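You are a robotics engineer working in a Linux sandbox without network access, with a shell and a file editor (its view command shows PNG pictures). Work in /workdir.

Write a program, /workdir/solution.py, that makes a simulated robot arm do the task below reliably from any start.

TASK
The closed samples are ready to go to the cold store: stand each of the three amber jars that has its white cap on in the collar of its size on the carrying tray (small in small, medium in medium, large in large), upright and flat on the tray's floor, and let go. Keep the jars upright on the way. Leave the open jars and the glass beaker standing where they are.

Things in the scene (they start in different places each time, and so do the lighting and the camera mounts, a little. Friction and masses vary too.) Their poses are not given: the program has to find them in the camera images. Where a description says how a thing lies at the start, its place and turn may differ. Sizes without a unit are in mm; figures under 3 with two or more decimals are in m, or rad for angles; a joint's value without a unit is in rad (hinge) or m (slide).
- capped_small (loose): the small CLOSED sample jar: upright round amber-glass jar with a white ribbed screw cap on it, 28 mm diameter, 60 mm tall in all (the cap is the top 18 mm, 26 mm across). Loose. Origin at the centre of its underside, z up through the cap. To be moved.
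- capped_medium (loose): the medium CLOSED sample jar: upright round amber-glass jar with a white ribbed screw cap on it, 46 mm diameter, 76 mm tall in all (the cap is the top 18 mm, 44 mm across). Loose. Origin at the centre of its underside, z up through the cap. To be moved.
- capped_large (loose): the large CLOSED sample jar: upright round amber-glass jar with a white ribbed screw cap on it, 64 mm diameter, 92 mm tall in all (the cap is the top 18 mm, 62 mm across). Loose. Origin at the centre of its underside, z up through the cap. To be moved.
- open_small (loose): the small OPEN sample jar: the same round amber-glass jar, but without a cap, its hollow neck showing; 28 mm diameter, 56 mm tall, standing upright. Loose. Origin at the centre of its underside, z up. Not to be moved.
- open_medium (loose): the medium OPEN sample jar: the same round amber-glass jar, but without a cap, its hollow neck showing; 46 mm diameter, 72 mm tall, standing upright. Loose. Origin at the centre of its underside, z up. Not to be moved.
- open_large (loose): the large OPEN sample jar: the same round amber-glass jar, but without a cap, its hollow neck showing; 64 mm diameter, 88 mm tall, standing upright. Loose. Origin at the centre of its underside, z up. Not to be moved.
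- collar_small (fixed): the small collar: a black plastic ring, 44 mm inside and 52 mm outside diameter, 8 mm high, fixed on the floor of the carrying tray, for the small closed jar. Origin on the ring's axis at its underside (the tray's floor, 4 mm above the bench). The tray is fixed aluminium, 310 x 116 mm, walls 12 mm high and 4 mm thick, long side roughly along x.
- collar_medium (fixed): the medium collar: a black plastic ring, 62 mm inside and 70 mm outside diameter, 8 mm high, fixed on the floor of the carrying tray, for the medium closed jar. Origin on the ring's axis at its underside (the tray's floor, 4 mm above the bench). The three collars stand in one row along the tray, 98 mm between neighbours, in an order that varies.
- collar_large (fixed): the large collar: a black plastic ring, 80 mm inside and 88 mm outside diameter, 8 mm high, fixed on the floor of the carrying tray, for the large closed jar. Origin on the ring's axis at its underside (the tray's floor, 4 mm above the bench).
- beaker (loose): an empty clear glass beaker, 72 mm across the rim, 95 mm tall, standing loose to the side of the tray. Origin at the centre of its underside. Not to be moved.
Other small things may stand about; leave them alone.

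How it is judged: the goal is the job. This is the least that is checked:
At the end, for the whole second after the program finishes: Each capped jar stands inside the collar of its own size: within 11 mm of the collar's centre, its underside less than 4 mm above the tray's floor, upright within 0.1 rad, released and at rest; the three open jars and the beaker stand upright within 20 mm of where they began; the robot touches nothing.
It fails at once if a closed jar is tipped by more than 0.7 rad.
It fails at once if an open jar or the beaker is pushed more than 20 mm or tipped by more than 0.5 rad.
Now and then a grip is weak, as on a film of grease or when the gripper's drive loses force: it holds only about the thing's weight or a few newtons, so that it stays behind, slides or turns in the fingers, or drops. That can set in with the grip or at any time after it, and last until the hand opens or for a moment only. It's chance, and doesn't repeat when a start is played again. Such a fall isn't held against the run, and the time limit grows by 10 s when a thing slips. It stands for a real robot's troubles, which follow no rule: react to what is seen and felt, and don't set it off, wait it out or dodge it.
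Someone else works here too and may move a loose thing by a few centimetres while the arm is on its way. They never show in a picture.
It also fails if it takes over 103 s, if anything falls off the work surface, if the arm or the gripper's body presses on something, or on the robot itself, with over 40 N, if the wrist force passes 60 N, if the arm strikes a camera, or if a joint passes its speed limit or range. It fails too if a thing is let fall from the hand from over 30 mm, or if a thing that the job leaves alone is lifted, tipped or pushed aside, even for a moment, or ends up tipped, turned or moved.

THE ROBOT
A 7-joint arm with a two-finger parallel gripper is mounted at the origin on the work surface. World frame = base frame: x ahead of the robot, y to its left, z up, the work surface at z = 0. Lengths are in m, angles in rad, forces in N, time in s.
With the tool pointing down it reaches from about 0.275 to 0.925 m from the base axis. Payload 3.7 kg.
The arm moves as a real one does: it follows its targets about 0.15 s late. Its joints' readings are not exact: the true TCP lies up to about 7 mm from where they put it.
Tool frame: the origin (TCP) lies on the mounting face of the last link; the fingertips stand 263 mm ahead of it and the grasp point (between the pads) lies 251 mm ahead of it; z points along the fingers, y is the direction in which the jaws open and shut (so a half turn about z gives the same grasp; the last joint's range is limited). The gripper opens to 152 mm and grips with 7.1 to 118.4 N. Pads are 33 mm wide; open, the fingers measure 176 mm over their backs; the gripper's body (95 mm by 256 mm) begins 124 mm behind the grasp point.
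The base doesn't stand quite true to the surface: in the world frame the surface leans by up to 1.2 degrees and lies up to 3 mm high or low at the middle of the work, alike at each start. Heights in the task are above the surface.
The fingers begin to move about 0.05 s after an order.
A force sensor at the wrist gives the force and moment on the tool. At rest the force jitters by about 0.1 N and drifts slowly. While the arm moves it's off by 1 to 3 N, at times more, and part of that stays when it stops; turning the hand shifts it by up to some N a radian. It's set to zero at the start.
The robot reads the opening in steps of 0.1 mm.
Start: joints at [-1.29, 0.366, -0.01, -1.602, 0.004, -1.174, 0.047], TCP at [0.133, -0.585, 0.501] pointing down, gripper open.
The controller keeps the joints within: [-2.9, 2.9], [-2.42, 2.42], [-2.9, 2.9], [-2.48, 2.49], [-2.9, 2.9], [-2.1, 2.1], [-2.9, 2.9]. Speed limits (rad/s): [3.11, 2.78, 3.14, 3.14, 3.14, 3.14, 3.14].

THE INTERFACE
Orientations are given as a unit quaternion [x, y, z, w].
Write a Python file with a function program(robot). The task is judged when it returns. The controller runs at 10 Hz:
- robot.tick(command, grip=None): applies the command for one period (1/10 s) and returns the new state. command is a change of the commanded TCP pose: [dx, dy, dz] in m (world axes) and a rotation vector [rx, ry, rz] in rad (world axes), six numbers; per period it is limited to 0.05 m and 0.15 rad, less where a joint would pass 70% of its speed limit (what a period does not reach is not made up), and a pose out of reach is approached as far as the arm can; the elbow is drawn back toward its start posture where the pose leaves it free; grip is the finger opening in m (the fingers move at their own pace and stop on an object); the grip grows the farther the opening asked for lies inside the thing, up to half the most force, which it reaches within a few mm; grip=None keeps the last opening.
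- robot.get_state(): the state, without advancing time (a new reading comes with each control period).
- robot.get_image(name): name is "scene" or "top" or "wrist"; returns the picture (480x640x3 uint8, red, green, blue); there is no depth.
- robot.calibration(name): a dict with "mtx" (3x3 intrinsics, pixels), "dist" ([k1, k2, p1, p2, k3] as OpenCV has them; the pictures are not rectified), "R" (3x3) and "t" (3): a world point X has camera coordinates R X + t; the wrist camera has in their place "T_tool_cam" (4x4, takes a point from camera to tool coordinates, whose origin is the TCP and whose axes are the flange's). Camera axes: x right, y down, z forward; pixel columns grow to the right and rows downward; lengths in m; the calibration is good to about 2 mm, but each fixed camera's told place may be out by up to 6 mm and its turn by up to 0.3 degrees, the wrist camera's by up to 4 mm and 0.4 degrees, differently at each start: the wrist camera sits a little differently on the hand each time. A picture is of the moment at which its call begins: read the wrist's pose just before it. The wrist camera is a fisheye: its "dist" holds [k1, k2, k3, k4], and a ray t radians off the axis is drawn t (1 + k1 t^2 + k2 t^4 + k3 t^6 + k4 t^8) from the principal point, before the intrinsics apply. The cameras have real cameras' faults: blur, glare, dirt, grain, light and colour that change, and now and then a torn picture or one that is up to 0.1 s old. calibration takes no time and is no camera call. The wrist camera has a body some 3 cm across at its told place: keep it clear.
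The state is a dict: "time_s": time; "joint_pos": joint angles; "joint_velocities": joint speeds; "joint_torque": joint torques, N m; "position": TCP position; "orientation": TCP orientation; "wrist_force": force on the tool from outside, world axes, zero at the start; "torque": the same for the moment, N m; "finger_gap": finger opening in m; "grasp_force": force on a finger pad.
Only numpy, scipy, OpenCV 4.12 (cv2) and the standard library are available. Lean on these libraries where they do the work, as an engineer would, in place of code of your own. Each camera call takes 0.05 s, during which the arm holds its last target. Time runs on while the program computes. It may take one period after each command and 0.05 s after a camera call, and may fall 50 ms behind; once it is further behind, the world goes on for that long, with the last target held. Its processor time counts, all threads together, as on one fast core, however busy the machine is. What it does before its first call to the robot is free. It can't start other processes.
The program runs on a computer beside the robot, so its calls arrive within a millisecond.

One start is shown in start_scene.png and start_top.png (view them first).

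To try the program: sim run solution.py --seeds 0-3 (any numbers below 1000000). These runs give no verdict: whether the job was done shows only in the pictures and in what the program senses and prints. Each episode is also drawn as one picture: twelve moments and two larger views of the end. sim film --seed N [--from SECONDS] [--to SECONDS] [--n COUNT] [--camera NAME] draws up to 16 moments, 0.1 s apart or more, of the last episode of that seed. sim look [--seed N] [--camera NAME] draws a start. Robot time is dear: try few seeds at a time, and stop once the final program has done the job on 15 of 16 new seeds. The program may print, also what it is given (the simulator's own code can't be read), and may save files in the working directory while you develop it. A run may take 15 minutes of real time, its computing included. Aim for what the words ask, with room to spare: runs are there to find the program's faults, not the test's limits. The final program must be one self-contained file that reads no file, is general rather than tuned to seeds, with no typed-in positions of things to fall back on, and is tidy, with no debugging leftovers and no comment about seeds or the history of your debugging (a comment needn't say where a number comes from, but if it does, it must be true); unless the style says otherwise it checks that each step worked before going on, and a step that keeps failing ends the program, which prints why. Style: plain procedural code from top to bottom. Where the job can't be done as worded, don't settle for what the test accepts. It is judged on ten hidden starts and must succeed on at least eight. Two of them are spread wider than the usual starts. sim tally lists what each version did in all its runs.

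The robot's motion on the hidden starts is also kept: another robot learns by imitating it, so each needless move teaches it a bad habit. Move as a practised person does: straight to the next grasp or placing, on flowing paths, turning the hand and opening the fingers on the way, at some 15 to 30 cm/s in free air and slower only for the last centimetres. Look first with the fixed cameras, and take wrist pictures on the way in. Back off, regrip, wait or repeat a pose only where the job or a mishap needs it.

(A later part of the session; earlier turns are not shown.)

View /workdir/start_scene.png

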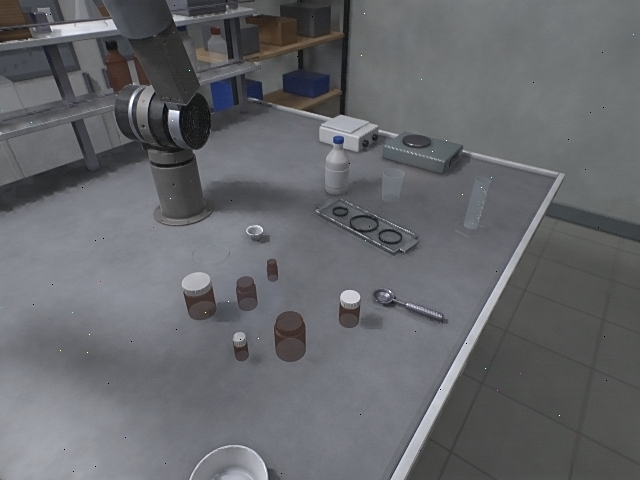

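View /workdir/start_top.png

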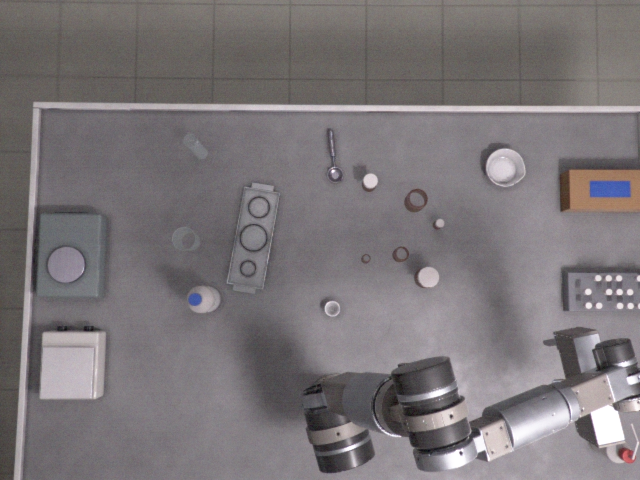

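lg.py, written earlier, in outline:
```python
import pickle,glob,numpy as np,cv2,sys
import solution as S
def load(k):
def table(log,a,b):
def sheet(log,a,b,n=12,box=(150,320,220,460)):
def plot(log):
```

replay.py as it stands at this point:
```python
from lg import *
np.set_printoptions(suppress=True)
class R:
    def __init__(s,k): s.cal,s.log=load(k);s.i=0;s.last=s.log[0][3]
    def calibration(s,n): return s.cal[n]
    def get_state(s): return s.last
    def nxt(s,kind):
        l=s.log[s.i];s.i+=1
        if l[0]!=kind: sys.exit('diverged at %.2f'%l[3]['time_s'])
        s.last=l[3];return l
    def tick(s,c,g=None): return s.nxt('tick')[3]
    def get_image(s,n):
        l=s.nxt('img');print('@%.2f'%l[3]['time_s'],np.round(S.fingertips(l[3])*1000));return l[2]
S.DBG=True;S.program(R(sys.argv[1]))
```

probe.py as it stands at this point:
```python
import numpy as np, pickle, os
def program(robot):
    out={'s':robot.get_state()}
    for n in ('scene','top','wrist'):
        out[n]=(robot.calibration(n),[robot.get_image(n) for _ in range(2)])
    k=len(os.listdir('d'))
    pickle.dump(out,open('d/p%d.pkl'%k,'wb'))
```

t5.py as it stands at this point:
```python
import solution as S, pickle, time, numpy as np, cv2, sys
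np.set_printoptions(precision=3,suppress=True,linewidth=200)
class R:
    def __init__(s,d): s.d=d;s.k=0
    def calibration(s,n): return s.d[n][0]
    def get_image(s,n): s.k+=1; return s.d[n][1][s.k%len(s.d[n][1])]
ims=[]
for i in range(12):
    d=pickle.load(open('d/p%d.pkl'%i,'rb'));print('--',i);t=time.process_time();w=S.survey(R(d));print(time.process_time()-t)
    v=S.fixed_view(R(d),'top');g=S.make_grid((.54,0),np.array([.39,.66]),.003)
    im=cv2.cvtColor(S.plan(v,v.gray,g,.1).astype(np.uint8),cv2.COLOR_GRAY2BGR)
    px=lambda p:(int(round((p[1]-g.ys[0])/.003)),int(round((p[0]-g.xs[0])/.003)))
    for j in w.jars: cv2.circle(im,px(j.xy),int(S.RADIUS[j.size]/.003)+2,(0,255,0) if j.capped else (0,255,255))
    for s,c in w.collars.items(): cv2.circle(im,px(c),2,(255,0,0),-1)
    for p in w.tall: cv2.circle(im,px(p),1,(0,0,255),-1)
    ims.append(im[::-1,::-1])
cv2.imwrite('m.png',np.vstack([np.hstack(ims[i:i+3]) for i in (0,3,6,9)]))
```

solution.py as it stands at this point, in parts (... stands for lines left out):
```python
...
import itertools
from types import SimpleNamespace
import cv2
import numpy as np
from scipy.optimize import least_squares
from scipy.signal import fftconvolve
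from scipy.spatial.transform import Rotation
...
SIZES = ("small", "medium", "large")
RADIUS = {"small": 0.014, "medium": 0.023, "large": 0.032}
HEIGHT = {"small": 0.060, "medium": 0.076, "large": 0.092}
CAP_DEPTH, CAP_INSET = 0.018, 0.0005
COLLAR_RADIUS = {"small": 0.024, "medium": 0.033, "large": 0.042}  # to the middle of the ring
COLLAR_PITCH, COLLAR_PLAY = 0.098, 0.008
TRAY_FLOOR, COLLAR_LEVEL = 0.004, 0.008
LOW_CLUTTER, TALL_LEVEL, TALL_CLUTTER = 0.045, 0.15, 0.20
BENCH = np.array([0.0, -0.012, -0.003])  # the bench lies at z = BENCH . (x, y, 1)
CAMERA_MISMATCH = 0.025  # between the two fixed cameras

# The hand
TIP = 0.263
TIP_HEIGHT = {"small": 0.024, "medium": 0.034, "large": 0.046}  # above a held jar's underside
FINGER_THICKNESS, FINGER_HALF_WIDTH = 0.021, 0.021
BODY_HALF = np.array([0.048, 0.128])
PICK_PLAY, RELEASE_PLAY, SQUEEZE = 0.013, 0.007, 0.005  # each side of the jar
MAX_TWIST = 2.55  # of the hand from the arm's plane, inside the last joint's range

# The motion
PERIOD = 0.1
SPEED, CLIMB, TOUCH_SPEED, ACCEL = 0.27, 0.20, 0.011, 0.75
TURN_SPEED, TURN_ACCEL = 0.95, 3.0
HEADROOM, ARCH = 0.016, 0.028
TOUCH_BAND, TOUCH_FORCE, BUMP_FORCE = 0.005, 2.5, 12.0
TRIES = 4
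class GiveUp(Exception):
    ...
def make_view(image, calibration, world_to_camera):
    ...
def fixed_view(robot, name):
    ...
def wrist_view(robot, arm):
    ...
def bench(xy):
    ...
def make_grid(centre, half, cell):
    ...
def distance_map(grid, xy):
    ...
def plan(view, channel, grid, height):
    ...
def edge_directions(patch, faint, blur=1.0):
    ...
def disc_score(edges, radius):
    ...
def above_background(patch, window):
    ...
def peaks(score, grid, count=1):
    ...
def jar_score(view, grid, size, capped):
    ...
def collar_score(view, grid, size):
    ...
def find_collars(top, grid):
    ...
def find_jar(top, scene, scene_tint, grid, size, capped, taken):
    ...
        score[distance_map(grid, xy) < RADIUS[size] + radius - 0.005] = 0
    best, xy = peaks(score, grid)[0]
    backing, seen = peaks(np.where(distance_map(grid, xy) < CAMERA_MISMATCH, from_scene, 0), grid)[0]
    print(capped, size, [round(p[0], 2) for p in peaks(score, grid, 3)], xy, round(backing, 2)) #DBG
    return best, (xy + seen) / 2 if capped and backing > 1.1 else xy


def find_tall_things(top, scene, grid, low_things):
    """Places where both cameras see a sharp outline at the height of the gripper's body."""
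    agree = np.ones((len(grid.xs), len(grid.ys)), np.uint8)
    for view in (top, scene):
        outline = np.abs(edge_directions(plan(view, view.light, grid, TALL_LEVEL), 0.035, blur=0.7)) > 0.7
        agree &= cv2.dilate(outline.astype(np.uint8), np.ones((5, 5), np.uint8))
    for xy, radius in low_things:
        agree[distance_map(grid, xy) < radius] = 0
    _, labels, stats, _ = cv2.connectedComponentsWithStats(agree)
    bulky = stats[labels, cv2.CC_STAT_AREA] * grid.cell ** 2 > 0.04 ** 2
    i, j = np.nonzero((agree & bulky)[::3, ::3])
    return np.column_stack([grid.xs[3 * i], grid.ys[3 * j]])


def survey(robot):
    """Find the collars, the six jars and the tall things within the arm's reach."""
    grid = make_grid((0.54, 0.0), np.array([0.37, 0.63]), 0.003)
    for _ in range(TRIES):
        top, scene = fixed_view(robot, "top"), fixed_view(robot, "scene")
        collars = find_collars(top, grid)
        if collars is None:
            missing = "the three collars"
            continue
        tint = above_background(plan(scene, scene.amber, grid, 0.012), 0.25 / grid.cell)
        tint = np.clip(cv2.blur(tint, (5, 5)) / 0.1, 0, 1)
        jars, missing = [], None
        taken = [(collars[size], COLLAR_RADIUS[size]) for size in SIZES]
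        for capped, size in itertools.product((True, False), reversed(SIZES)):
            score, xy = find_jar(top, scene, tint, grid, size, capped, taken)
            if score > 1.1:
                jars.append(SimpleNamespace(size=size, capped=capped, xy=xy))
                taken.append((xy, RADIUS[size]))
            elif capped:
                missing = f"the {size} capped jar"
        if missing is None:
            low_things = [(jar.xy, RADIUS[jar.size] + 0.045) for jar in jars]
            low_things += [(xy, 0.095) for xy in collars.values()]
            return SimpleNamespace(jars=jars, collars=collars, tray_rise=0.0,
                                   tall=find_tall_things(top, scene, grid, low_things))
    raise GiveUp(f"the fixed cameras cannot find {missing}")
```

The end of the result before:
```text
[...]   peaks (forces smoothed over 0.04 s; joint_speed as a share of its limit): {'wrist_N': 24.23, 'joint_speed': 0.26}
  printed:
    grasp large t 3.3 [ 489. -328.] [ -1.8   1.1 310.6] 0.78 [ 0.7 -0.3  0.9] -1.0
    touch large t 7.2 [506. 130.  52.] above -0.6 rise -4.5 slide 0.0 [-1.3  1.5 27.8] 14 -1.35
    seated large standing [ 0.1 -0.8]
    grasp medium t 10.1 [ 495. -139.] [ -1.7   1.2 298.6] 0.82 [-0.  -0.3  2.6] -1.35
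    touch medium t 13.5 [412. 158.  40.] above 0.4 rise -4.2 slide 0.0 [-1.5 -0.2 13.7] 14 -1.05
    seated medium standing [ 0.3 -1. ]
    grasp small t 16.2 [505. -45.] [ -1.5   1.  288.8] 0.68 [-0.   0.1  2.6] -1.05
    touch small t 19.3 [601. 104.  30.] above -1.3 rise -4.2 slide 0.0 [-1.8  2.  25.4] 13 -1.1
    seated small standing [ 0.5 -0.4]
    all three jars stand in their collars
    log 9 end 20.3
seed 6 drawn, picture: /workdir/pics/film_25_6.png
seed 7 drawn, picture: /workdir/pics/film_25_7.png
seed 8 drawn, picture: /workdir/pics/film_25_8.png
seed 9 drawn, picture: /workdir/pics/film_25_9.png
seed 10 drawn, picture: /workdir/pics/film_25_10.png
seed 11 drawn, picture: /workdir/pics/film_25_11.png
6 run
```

```bash
cd /workdir; sim tally; python3 -c "
from lg import *
c,l=load(5);plot(l)"
```

View /workdir/m2.png

View /workdir/pics/film_25_7.png

```text
version 1, probe.py: 1 runs, on seeds 0; peak wrist force 0 N, highest fall 0 mm, largest shift of a thing to be left alone 0 mm
version 2, probe.py: 11 runs, on seeds 1-11; peak wrist force 0 N, highest fall 0 mm, largest shift of a thing to be left alone 0 mm
version 3, dev.py: 1 runs, on seeds 5; peak wrist force 41 N, highest fall 0 mm, largest shift of a thing to be left alone 0 mm
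version 4, dev.py: 1 runs, on seeds 0; peak wrist force 34 N, highest fall 0 mm, largest shift of a thing to be left alone 0 mm
version 5, dev.py: 4 runs, on seeds 1-4; peak wrist force 48 N, highest fall 0 mm, largest shift of a thing to be left alone 0 mm
version 6, dev.py: 1 runs, on seeds 4; peak wrist force 49 N, highest fall 0 mm, largest shift of a thing to be left alone 0 mm
version 7, dev.py: 6 runs, on seeds 6-11; peak wrist force 30 N, highest fall 0 mm, largest shift of a thing to be left alone 0 mm
The program as it stands hasn't run.
```

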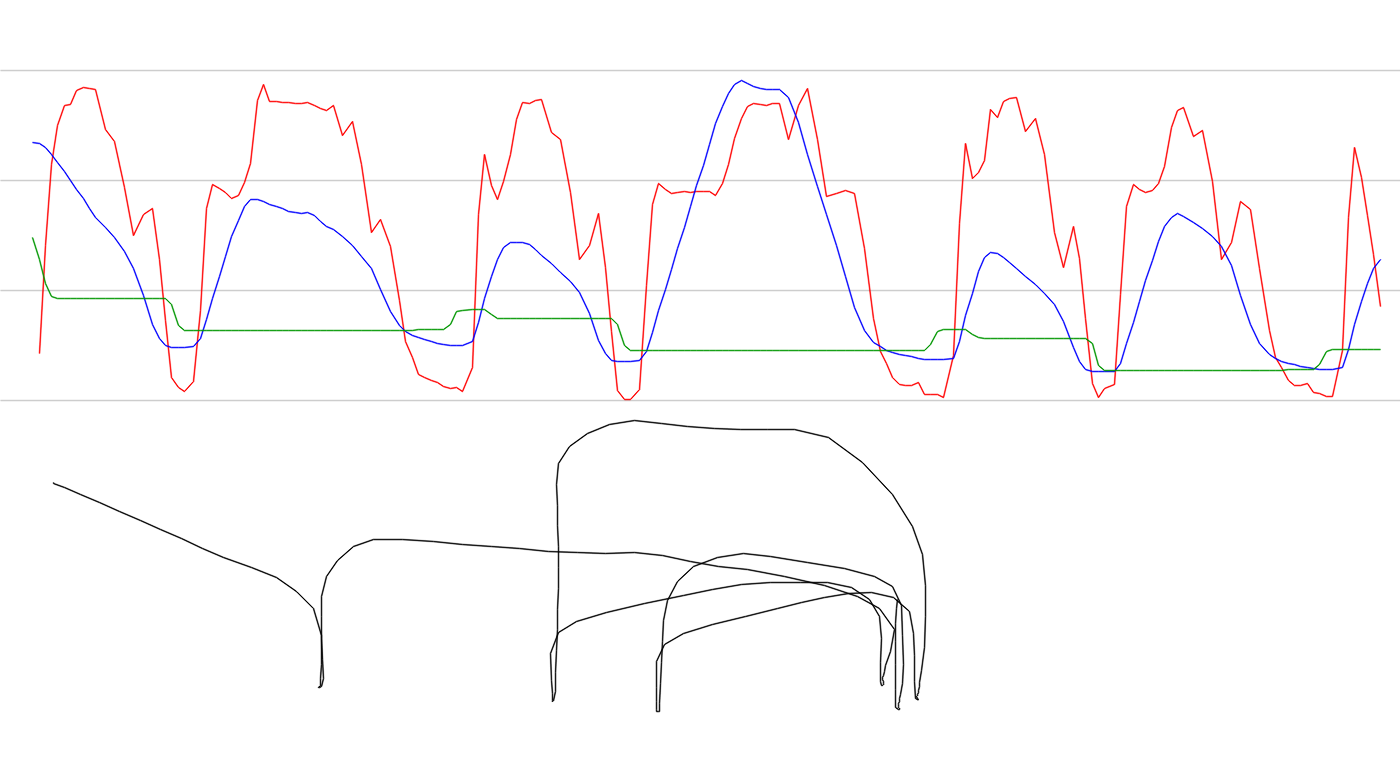

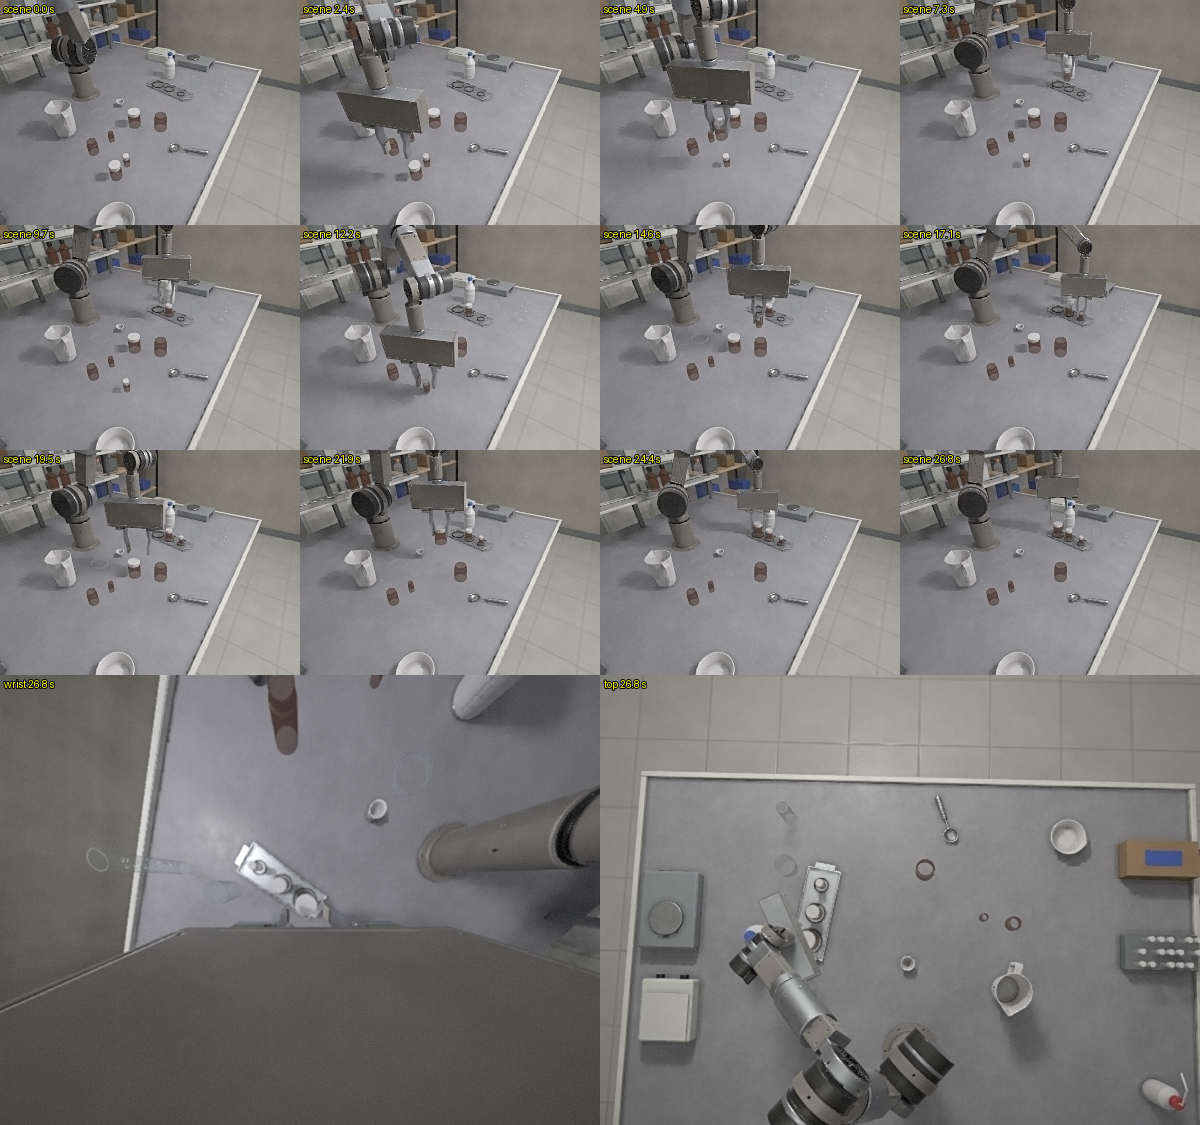

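```bash
cd /workdir; mkdir -p lk; for s in $(seq 100 139); do f=$(sim look --seed $s --camera top | awk '{print $2}'); mv $f lk/t$s.png; done; python3 -c "
import cv2,numpy as np
for k,b in(('m',100),('m2',120)):
  im=[cv2.imread('lk/t%d.png'%i)[100:370,130:540] for i in range(b,b+20)]
  for i,x in enumerate(im): cv2.putText(x,str(b+i),(3,265),0,.5,(0,255,255))
  cv2.imwrite(k+'.png',np.vstack([np.hstack(im[i:i+4]) for i in range(0,20,4)]))"
```

View /workdir/m.png

View /workdir/m2.png

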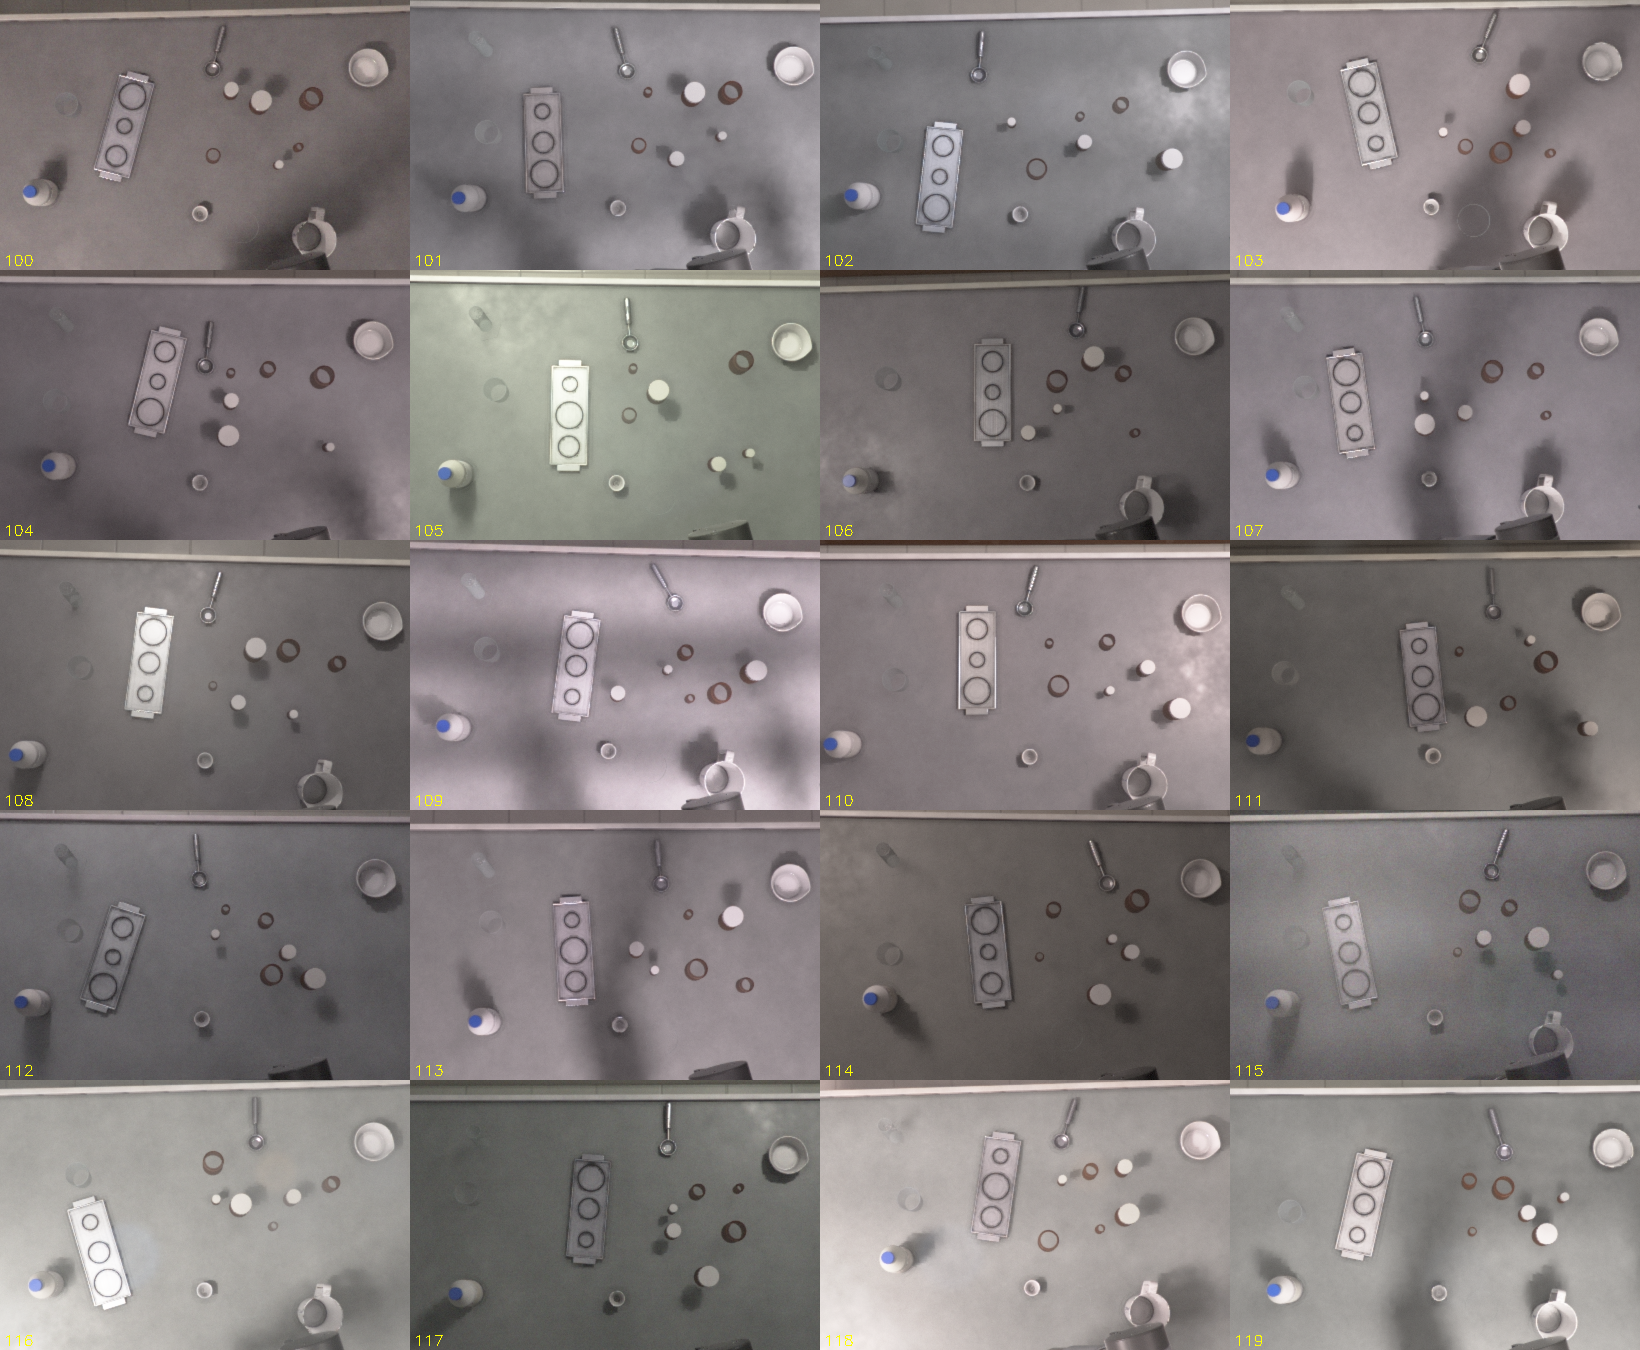

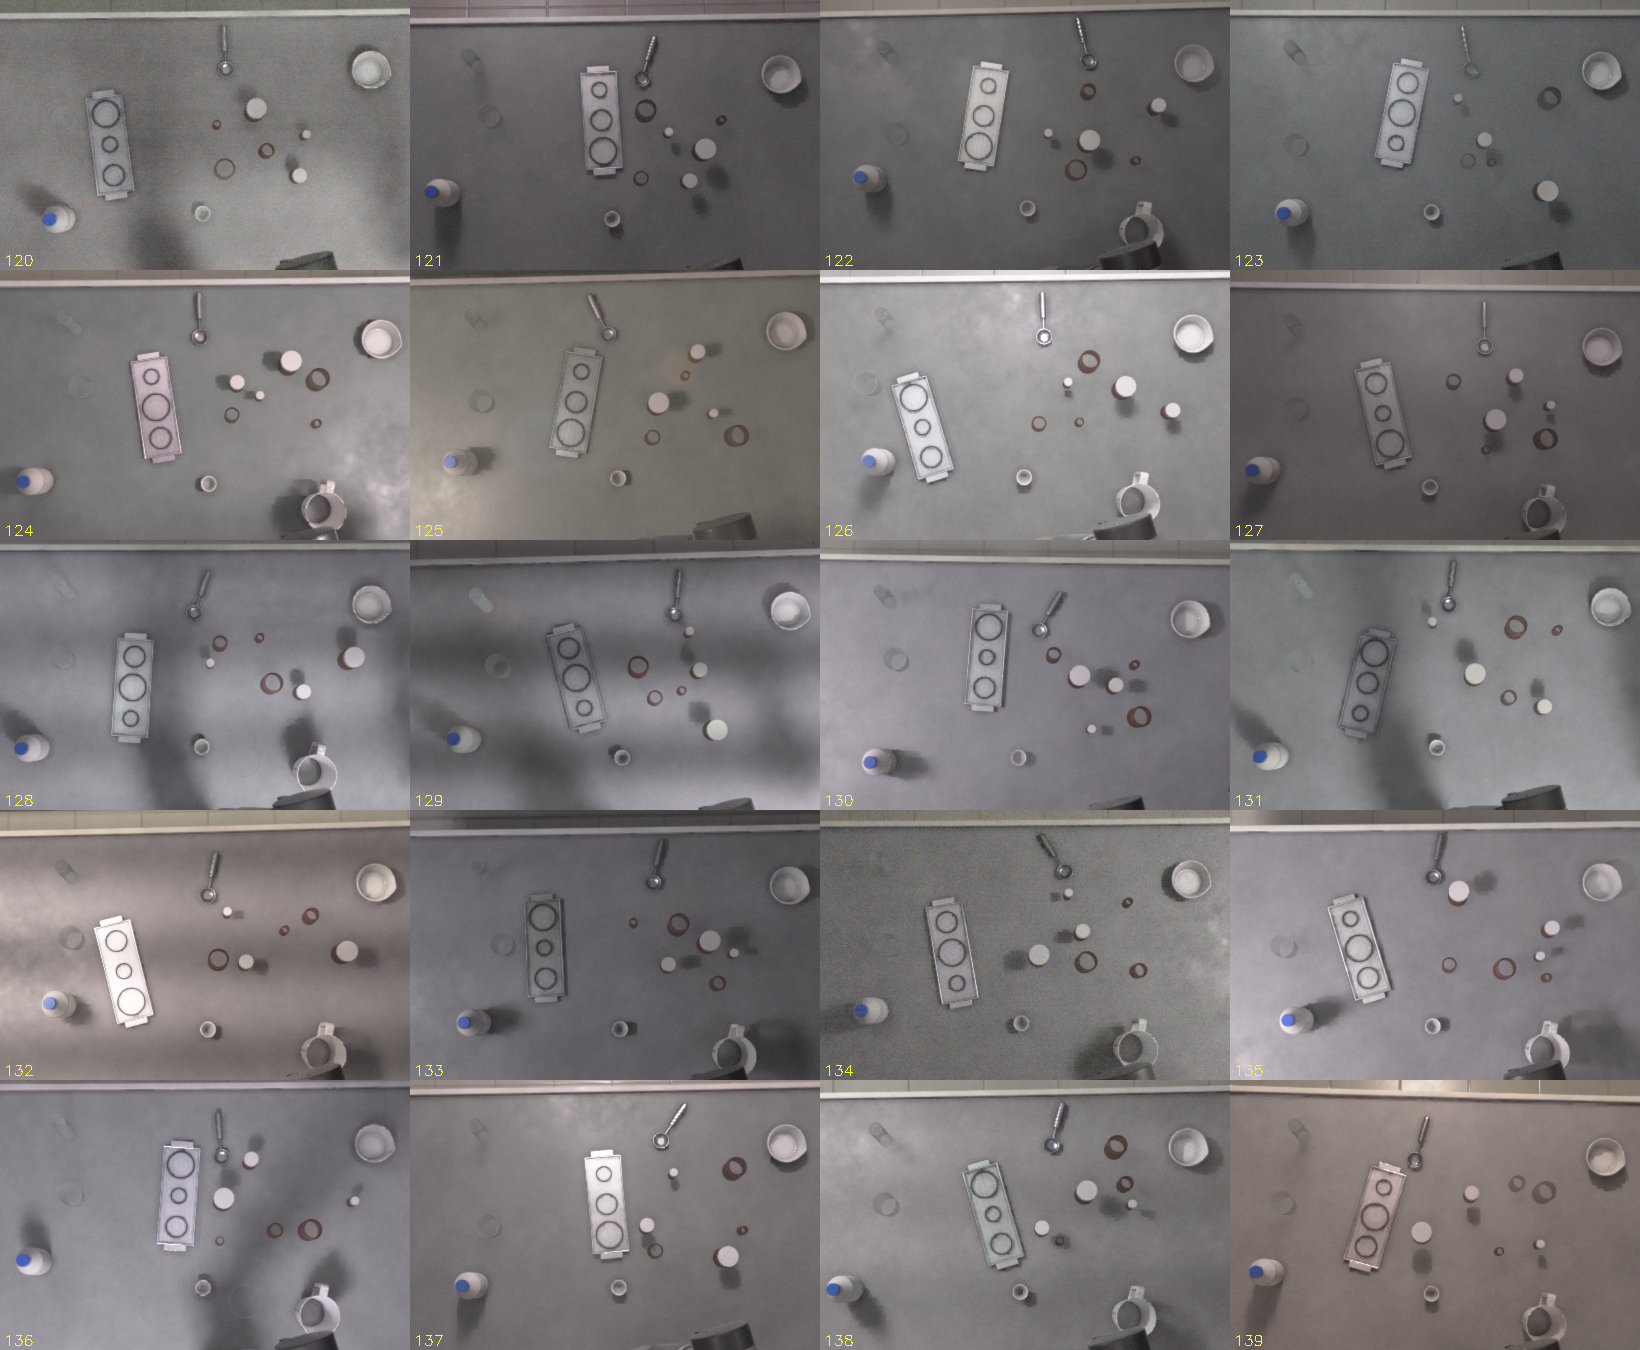

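```bash
cd /workdir; python3 - <<'E'
s=open('solution.py').read()
def rep(a,b,new):
    global s
    i=s.index(a); j=s.index(b,i) if b else len(s)
    s=s[:i]+new+s[j:]
def sub(a,b):
    global s
    assert a in s,a
    s=s.replace(a,b)
rep("def find_tall_things","def survey",'''def strange_outlines(view, grid, height, faint, known):
    """The cells near a sharp outline at a height, leaving out those of known things (x, y, z, radius)."""
    outline = (np.abs(edge_directions(plan(view, view.light, grid, height), faint, blur=0.7)) > 0.7).astype(np.uint8)
    for *point, radius in known:
        scale = (view.eye[2] - height) / (view.eye[2] - point[2])
        x, y, _ = view.eye + (point - view.eye) * scale
        centre = round((y - grid.ys[0]) / grid.cell), round((x - grid.xs[0]) / grid.cell)
        cv2.circle(outline, centre, round(radius * scale / grid.cell), 0, -1)
    return outline


def find_clutter(top, scene, grid, jars, collars):
    """Points of other things on the bench: those as high as the fingers go, and as the gripper's body."""
    known = [(*jar.xy, z, RADIUS[jar.size] + 0.018) for jar in jars for z in np.linspace(0, HEIGHT[jar.size], 5)]
    ends = max(itertools.combinations(collars.values(), 2), key=lambda pair: np.linalg.norm(pair[0] - pair[1]))
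    known += [(*(ends[0] + share * (ends[1] - ends[0])), 0.0, 0.082) for share in np.linspace(-0.15, 1.15, 9)]
    found = []
    for height, faint, least in ((0.02, 0.06, 0.025), (TALL_LEVEL, 0.035, 0.055)):
        seen = [cv2.dilate(strange_outlines(view, grid, height, faint, known), np.ones((5, 5), np.uint8))
                for view in (top, scene)]
        _, labels, stats, _ = cv2.connectedComponentsWithStats(seen[0] & seen[1])
        bulky = (labels > 0) & (stats[labels, cv2.CC_STAT_AREA] * grid.cell ** 2 > least ** 2)
        i, j = np.nonzero(bulky[::3, ::3])
        found.append(np.column_stack([grid.xs[3 * i], grid.ys[3 * j]]))
    return found


''')
rep("            low_things = [(jar.xy","    raise GiveUp(f\"the fixed",'''            low, tall = find_clutter(top, scene, grid, jars, collars)
            return SimpleNamespace(jars=jars, collars=collars, low=low, tall=tall, tray_rise=0.0, tray_seen=False)
''')
rep("    tall = world.tall[np","    return cost + 100",'''    for points, box, margin in ((world.low, finger, 0.012), (world.tall, (0, BODY_HALF), 0.03)):
        points = points[np.linalg.norm(points - xy, axis=1) < np.linalg.norm(np.add(*box)) + margin]
        cost += (np.clip(1 - box_distance(points, *box) / margin, 0, None) ** 2).max(axis=1, initial=0) * 3
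''')
sub("0.045, 0.15, 0.20","0.05, 0.15, 0.20")
sub('"small": 0.024, "medium": 0.034, "large": 0.046}','"small": 0.025, "medium": 0.034, "large": 0.046}')
sub("slide > hold.slide + 0.0045","slide > hold.slide + (0.004 if hold.slipped else 0.007)")
sub("(touched or above < -0.008 - doubt)","(touched or above < -doubt - (0.004 if hold.weak_periods and not eased_firm else 0.008))") if False else None
sub("        if lowering and arm.velocity[2] < 0 and (touched or above < -0.008 - doubt):","        overdue = above < -doubt - (0.004 if hold.weak_periods else 0.008)\n        if lowering and arm.velocity[2] < 0 and (touched or overdue):")
sub("def reach_for(robot, arm, world, jar):","def reach_for(robot, arm, world, jar, sure):")
sub("    Returns False if the jar had to be looked for anew.","    `sure` says that the wrist camera has just seen it. Returns False if it had to be looked for anew.")
sub("sightings, sure, misses = [], False, 0","sightings, misses = [], 0")
rep("def check_seat","def program",'''def see_where_it_stands(robot, arm, world, jar, outcome):
    """Update the place of a jar that has left the hand: while rising from it, or braking if it was lost."""
    lost = outcome == "lost"
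    velocity, opening = ((0, 0, 0), 2 * (RADIUS[jar.size] + PICK_PLAY)) if lost else ((0, 0, CLIMB / 2), None)
    sightings = []
    for _ in range(6 if lost else 3):
        drive(robot, arm, velocity, grip=opening)
        sightings.append(sight_jar(wrist_view(robot, arm), world, jar))
        xy = agreed(sightings, jar.xy if outcome == "standing" else None)
        print("seated", jar.size, outcome, None if xy is None else np.round((xy - world.collars[jar.size]) * 1000, 1)) #DBG
        if xy is not None:
            jar.xy = xy
            return
    if outcome != "standing":  # glare can hide a jar, but one felt to land is where it was put
        find_again(robot, arm, world, jar)


def move_jar(robot, arm, world, jar):
    """Pick one jar and stand it in its collar, trying again after a mishap."""
    outcome = None
    for _ in range(TRIES):
        in_hand = reach_for(robot, arm, world, jar, sure=outcome == "put back")
        hold = grasp(robot, arm, world, jar) if in_hand else None
        outcome = None if hold is None else carry(robot, arm, world, jar, hold)
        if outcome is None:
            continue
        if outcome != "lost":
            let_go(robot, arm, jar)
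        if outcome == "put back":
            print(f"the grip on the {jar.size} jar gave way on the lift")
            continue
        if outcome == "lost":
            print(f"the {jar.size} jar slipped out of the fingers")
            print(arm.state["time_s"], fingertips(arm.state)) #DBG
        see_where_it_stands(robot, arm, world, jar, outcome)
        if in_collar(world, jar):
            return
    raise GiveUp(f"the {jar.size} jar is not in its collar after {TRIES} attempts")


''')
open('solution.py','w').write(s)
E
sed -i 's/^    ims.append(im\[::-1/    for p in w.low: cv2.circle(im,px(p),0,(255,255,0),-1)\n    ims.append(im[::-1/' t5.py; python3 t5.py | grep -v -- -- | tr '\n' ' '
cat > t8.py <<'E'
from lg import *
from types import SimpleNamespace as N
for k in range(1,11):
    cal,log=load(k)
    class R:
        def __init__(s): s.i=0
        def calibration(s,n): return cal[n]
        def get_image(s,n): s.i+=1; return log[s.i-1][2]
    w=S.survey(R());c=cal['scene']
    v=S.make_view(log[-1][2],c,np.column_stack([c['R'],c['t']])@S.BENCH)
    out=[]
    for size,xy in w.collars.items():
        g=S.make_grid(xy,.08,.003);sc=S.jar_score(v,g,size,True);b,p=S.peaks(np.where(S.distance_map(g,xy)<.03,sc,0),g)[0];out.append('%.2f %s'%(b,np.round((p-xy)*1000)))
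    print(k,out)
E
python3 t8.py
```

View /workdir/m.png

```text
0.3280373670000001 0.30496902699999984 0.30227585199999973 0.26418107300000004 0.3009346469999996 0.3167902260000002 0.31600574499999956 0.3130374740000006 0.30431474100000067 0.27501563899999937 0.3115966349999999 0.303307631 1 ['0.94 [0. 6.]', '0.89 [0. 6.]', '0.98 [-3.  6.]']
2 ['0.85 [-9.  9.]', '0.92 [-6.  6.]', '0.99 [-12.  12.]']
3 ['0.94 [-9.  9.]', '0.87 [-3.  9.]', '0.86 [-6.  9.]']
4 ['0.98 [-3.  6.]', '0.72 [-9.  3.]', '0.95 [-3.  3.]']
5 ['0.88 [3. 0.]', '0.92 [0. 0.]', '0.95 [-3.  0.]']
6 ['0.92 [-9.  9.]', '0.74 [-6.  9.]', '0.98 [-6.  6.]']
7 ['0.95 [ 0. 12.]', '0.80 [-6. 15.]', '0.76 [-3. 15.]']
8 ['0.45 [ -9. -27.]', '0.20 [-6.  6.]', '0.12 [-12.   9.]']
9 ['0.84 [0. 3.]', '0.95 [-6.  6.]', '0.78 [-3.  3.]']
10 ['0.32 [-18. -12.]', '0.80 [-3.  9.]', '0.98 [-6. 12.]']
```

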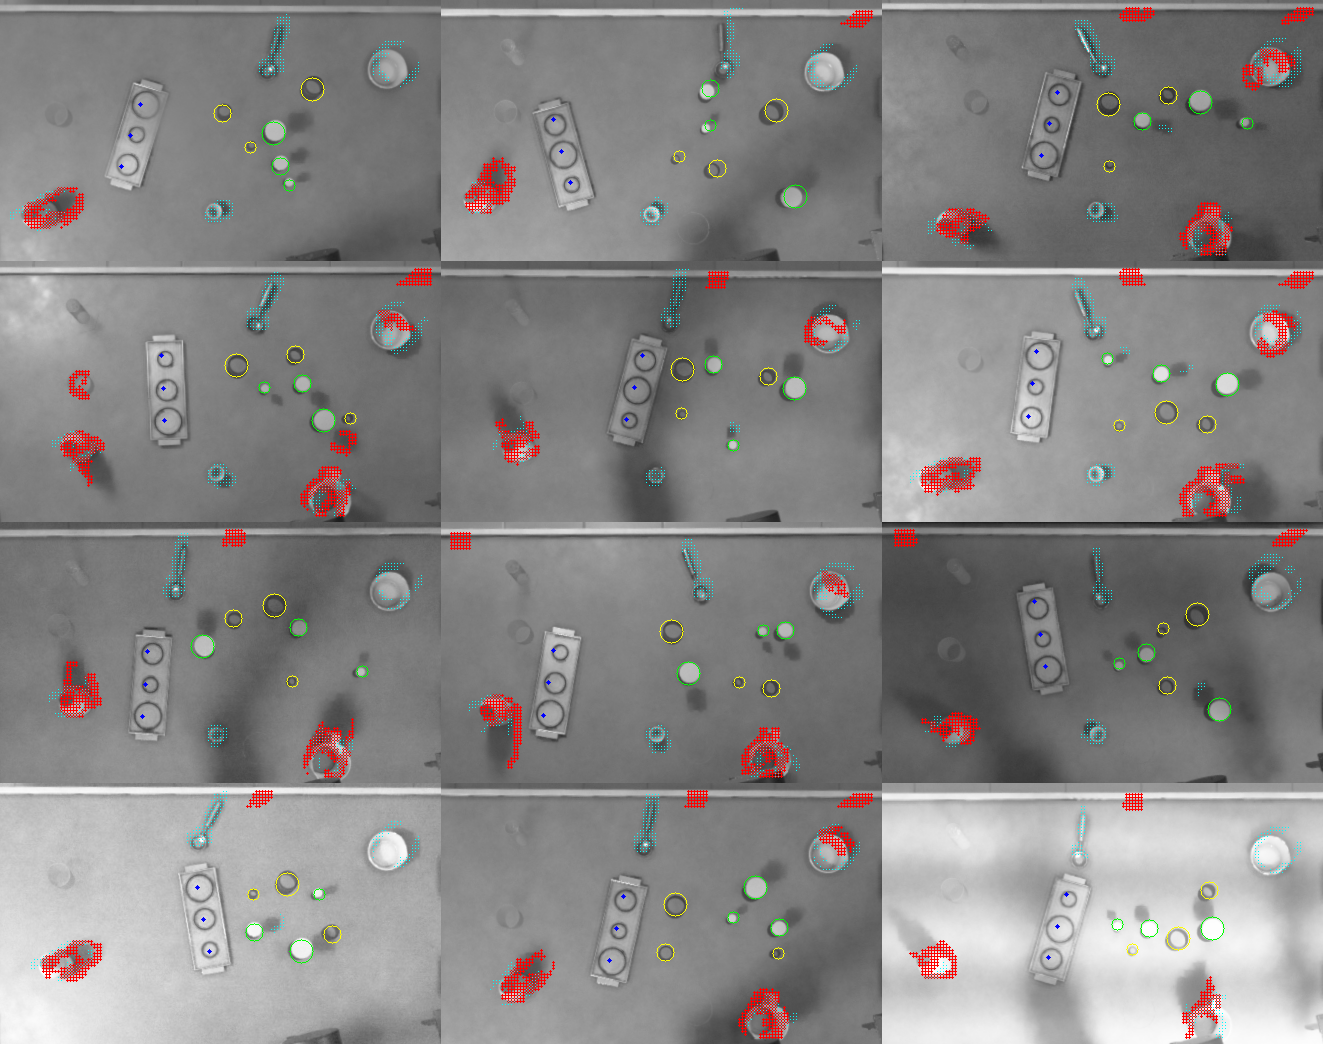

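```bash
cd /workdir; python3 - <<'E'
s=open('solution.py').read()
def sub(a,b):
    global s
    assert a in s,a
    s=s.replace(a,b)
sub("(TALL_LEVEL, 0.035, 0.055)","(TALL_LEVEL, 0.035, 0.065)")
sub("    else:\n        glide =","    elif distance > 0.12 and height - floor < 0.85 * CLIMB * time_left:  # no lower yet than need be\n        climb = 0.0\n    else:\n        glide =")
open('solution.py','w').write(s)
E
cat > drop.py <<'E'
_inner0 = program
def program(robot):
    class P:
        n=0;k=0;g=None;done=False
        def __getattr__(s,a): return getattr(robot,a)
        def tick(s,c,grip=None):
            st=robot.get_state()
            if grip is not None: s.g=grip
            if not s.done:
                if st['grasp_force']>50 or s.n>=AT:
                    if s.n==0: s.k+=1
                    s.n+=1
                elif st['grasp_force']==0: s.n=0
                if s.k!=WHICH: s.n=min(s.n,1)
                elif s.n==AT: s.o=st['finger_gap']+.003
                if s.k==WHICH and AT<=s.n<AT+2: return robot.tick(c,s.o)
                if s.k==WHICH and s.n>=AT+2: s.done=True
            return robot.tick(c,s.g)
    _inner0(P())
E
(cat solution.py; echo "WHICH,AT=1,19"; cat drop.py rec.py) > dev.py; sim run dev.py --seeds 105,129
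```

```text
seed 105: stopped at 2.40 s: the force at the wrist passed 60 N (2.4 s, 0.1 s of it while the program computed)
  peaks (forces smoothed over 0.04 s; joint_speed as a share of its limit): {'wrist_N': 68.81, 'joint_speed': 0.18}; upsets: ['capped_small was moved 29 mm at 1.6 s']
seed 129: ran (9.53 s, 0.08 s of it while the program computed)
  peaks (forces smoothed over 0.04 s; joint_speed as a share of its limit): {'wrist_N': 5.21, 'joint_speed': 0.21}
  printed:
    grasp large t 3.3 [ 365. -264.] [ -0.2  -1.9 311.5] 1.06 [ 0.4  0.1 -2.6] -1.35
      slip 5.2 0.06468 0 0.0 [479.  11. 193.]
      slip 5.4 0.06578 0 0.0 [493.  44. 192.]
      slip 5.5 0.06094 0 0.0255 [506.  78. 186.]
    the large jar slipped out of the fingers
    5.6833 [0.51883347 0.11080487 0.16765509]
    seated large lost None
    seated large lost None
    seated large lost None
    seated large lost None
    seated large lost None
    seated large lost None
    stopped: the large jar is nowhere to be seen standing upright
    log 12 end 7.9
seed 105 drawn, picture: /workdir/pics/film_27_105.png
seed 129 drawn, picture: /workdir/pics/film_27_129.png
2 run
```

```bash
cd /workdir; ls logs; sim film --seed 105 --from 1.2 --to 2.4 --n 12 --camera wrist; sim film --seed 129 --from 5.0 --to 7.5 --n 12 --camera scene
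```

View /workdir/pics/film_27_105.png

View /workdir/pics/film_27_129.png

```text
0
1
10
11
12
2
3
4
5
6
7
8
9
picture: /workdir/pics/part_1_105.png
picture: /workdir/pics/part_2_129.png
```

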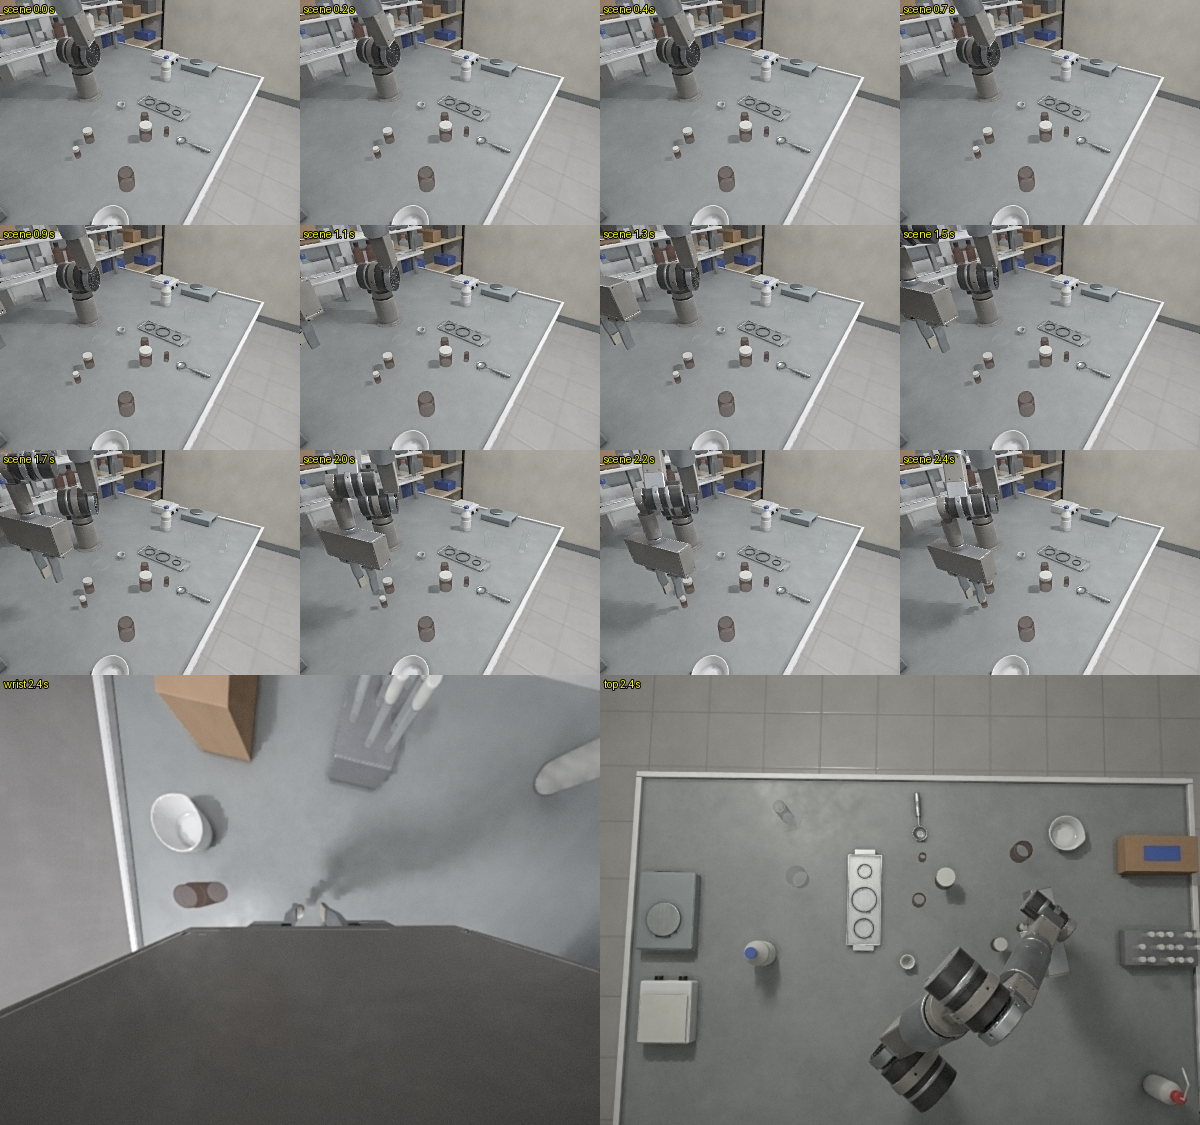

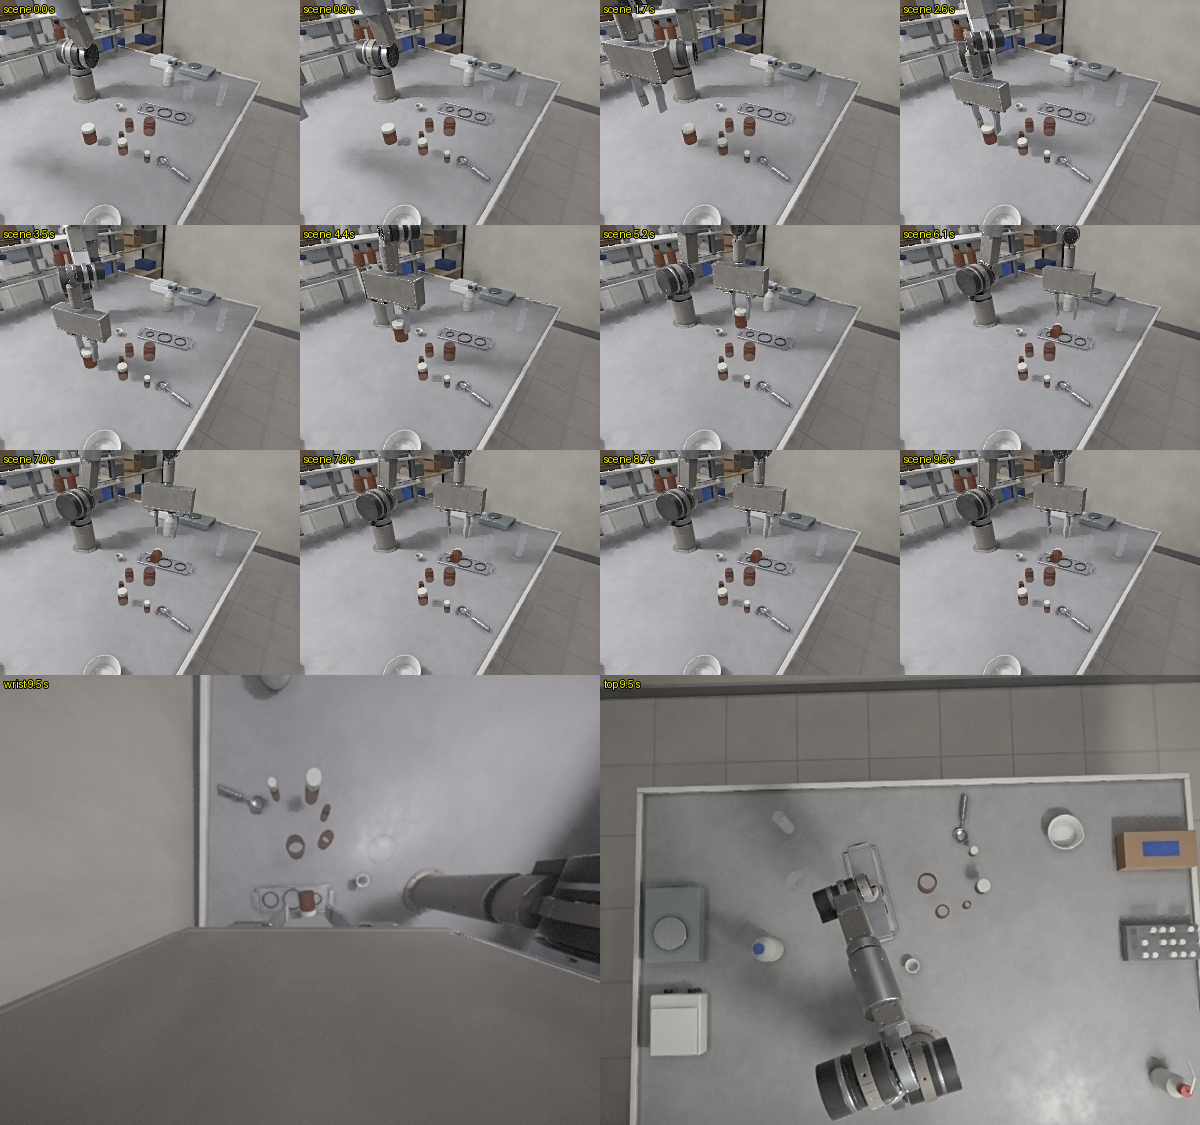

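View /workdir/pics/part_1_105.png

```bash
cd /workdir; ls logs/11 logs/12; python3 replay.py 11 | tail -40;  python3 -c "
from lg import *
c,l=load(11);table(l,1,3);sheet(l,0,3,9)"
```

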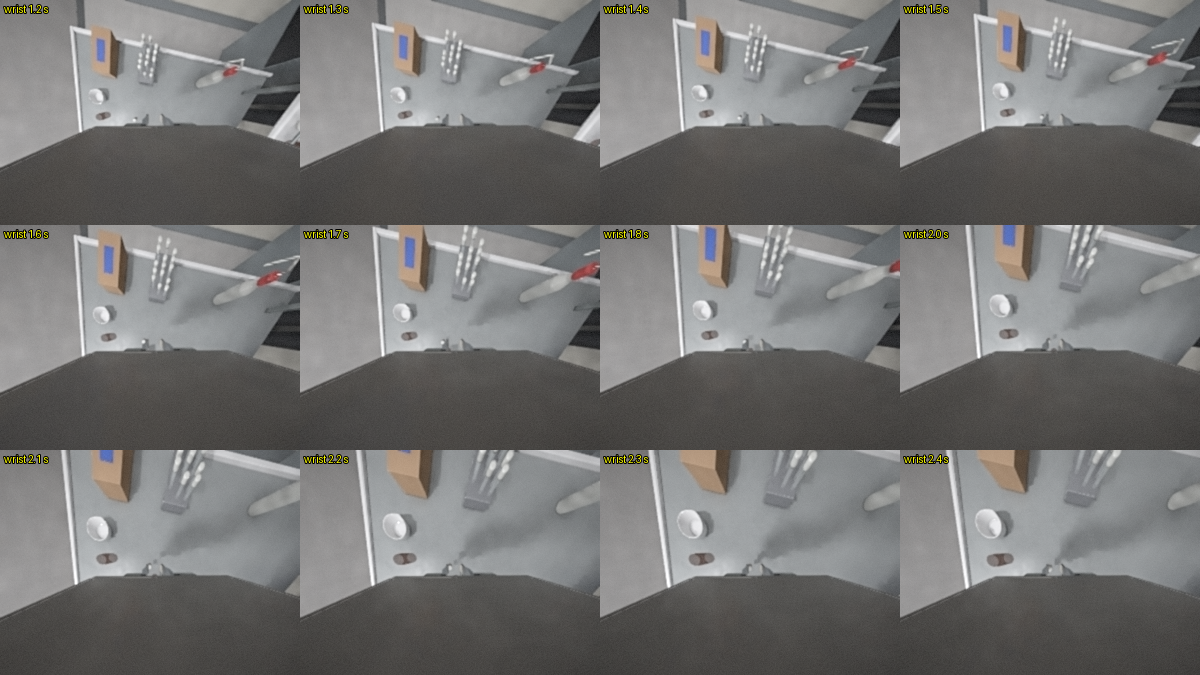

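```text
logs/11:

logs/12:
cal.pkl
l0000.pkl
l0060.pkl
Traceback (most recent call last):
  File "/workdir/replay.py", line 14, in <module>
    S.DBG=True;S.program(R(sys.argv[1]))
                         ~^^^^^^^^^^^^^
  File "/workdir/replay.py", line 4, in __init__
    def __init__(s,k): s.cal,s.log=load(k);s.i=0;s.last=s.log[0][3]
                                   ~~~~^^^
  File "/workdir/lg.py", line 6, in load
    return pickle.load(open('logs/%s/cal.pkl'%k,'rb')),log
                       ~~~~^^^^^^^^^^^^^^^^^^^^^^^^^^
FileNotFoundError: [Errno 2] No such file or directory: 'logs/11/cal.pkl'
Traceback (most recent call last):
  File "<string>", line 3, in <module>
    c,l=load(11);table(l,1,3);sheet(l,0,3,9)
        ~~~~^^^^
  File "/workdir/lg.py", line 6, in load
    return pickle.load(open('logs/%s/cal.pkl'%k,'rb')),log
                       ~~~~^^^^^^^^^^^^^^^^^^^^^^^^^^
FileNotFoundError: [Errno 2] No such file or directory: 'logs/11/cal.pkl'
```

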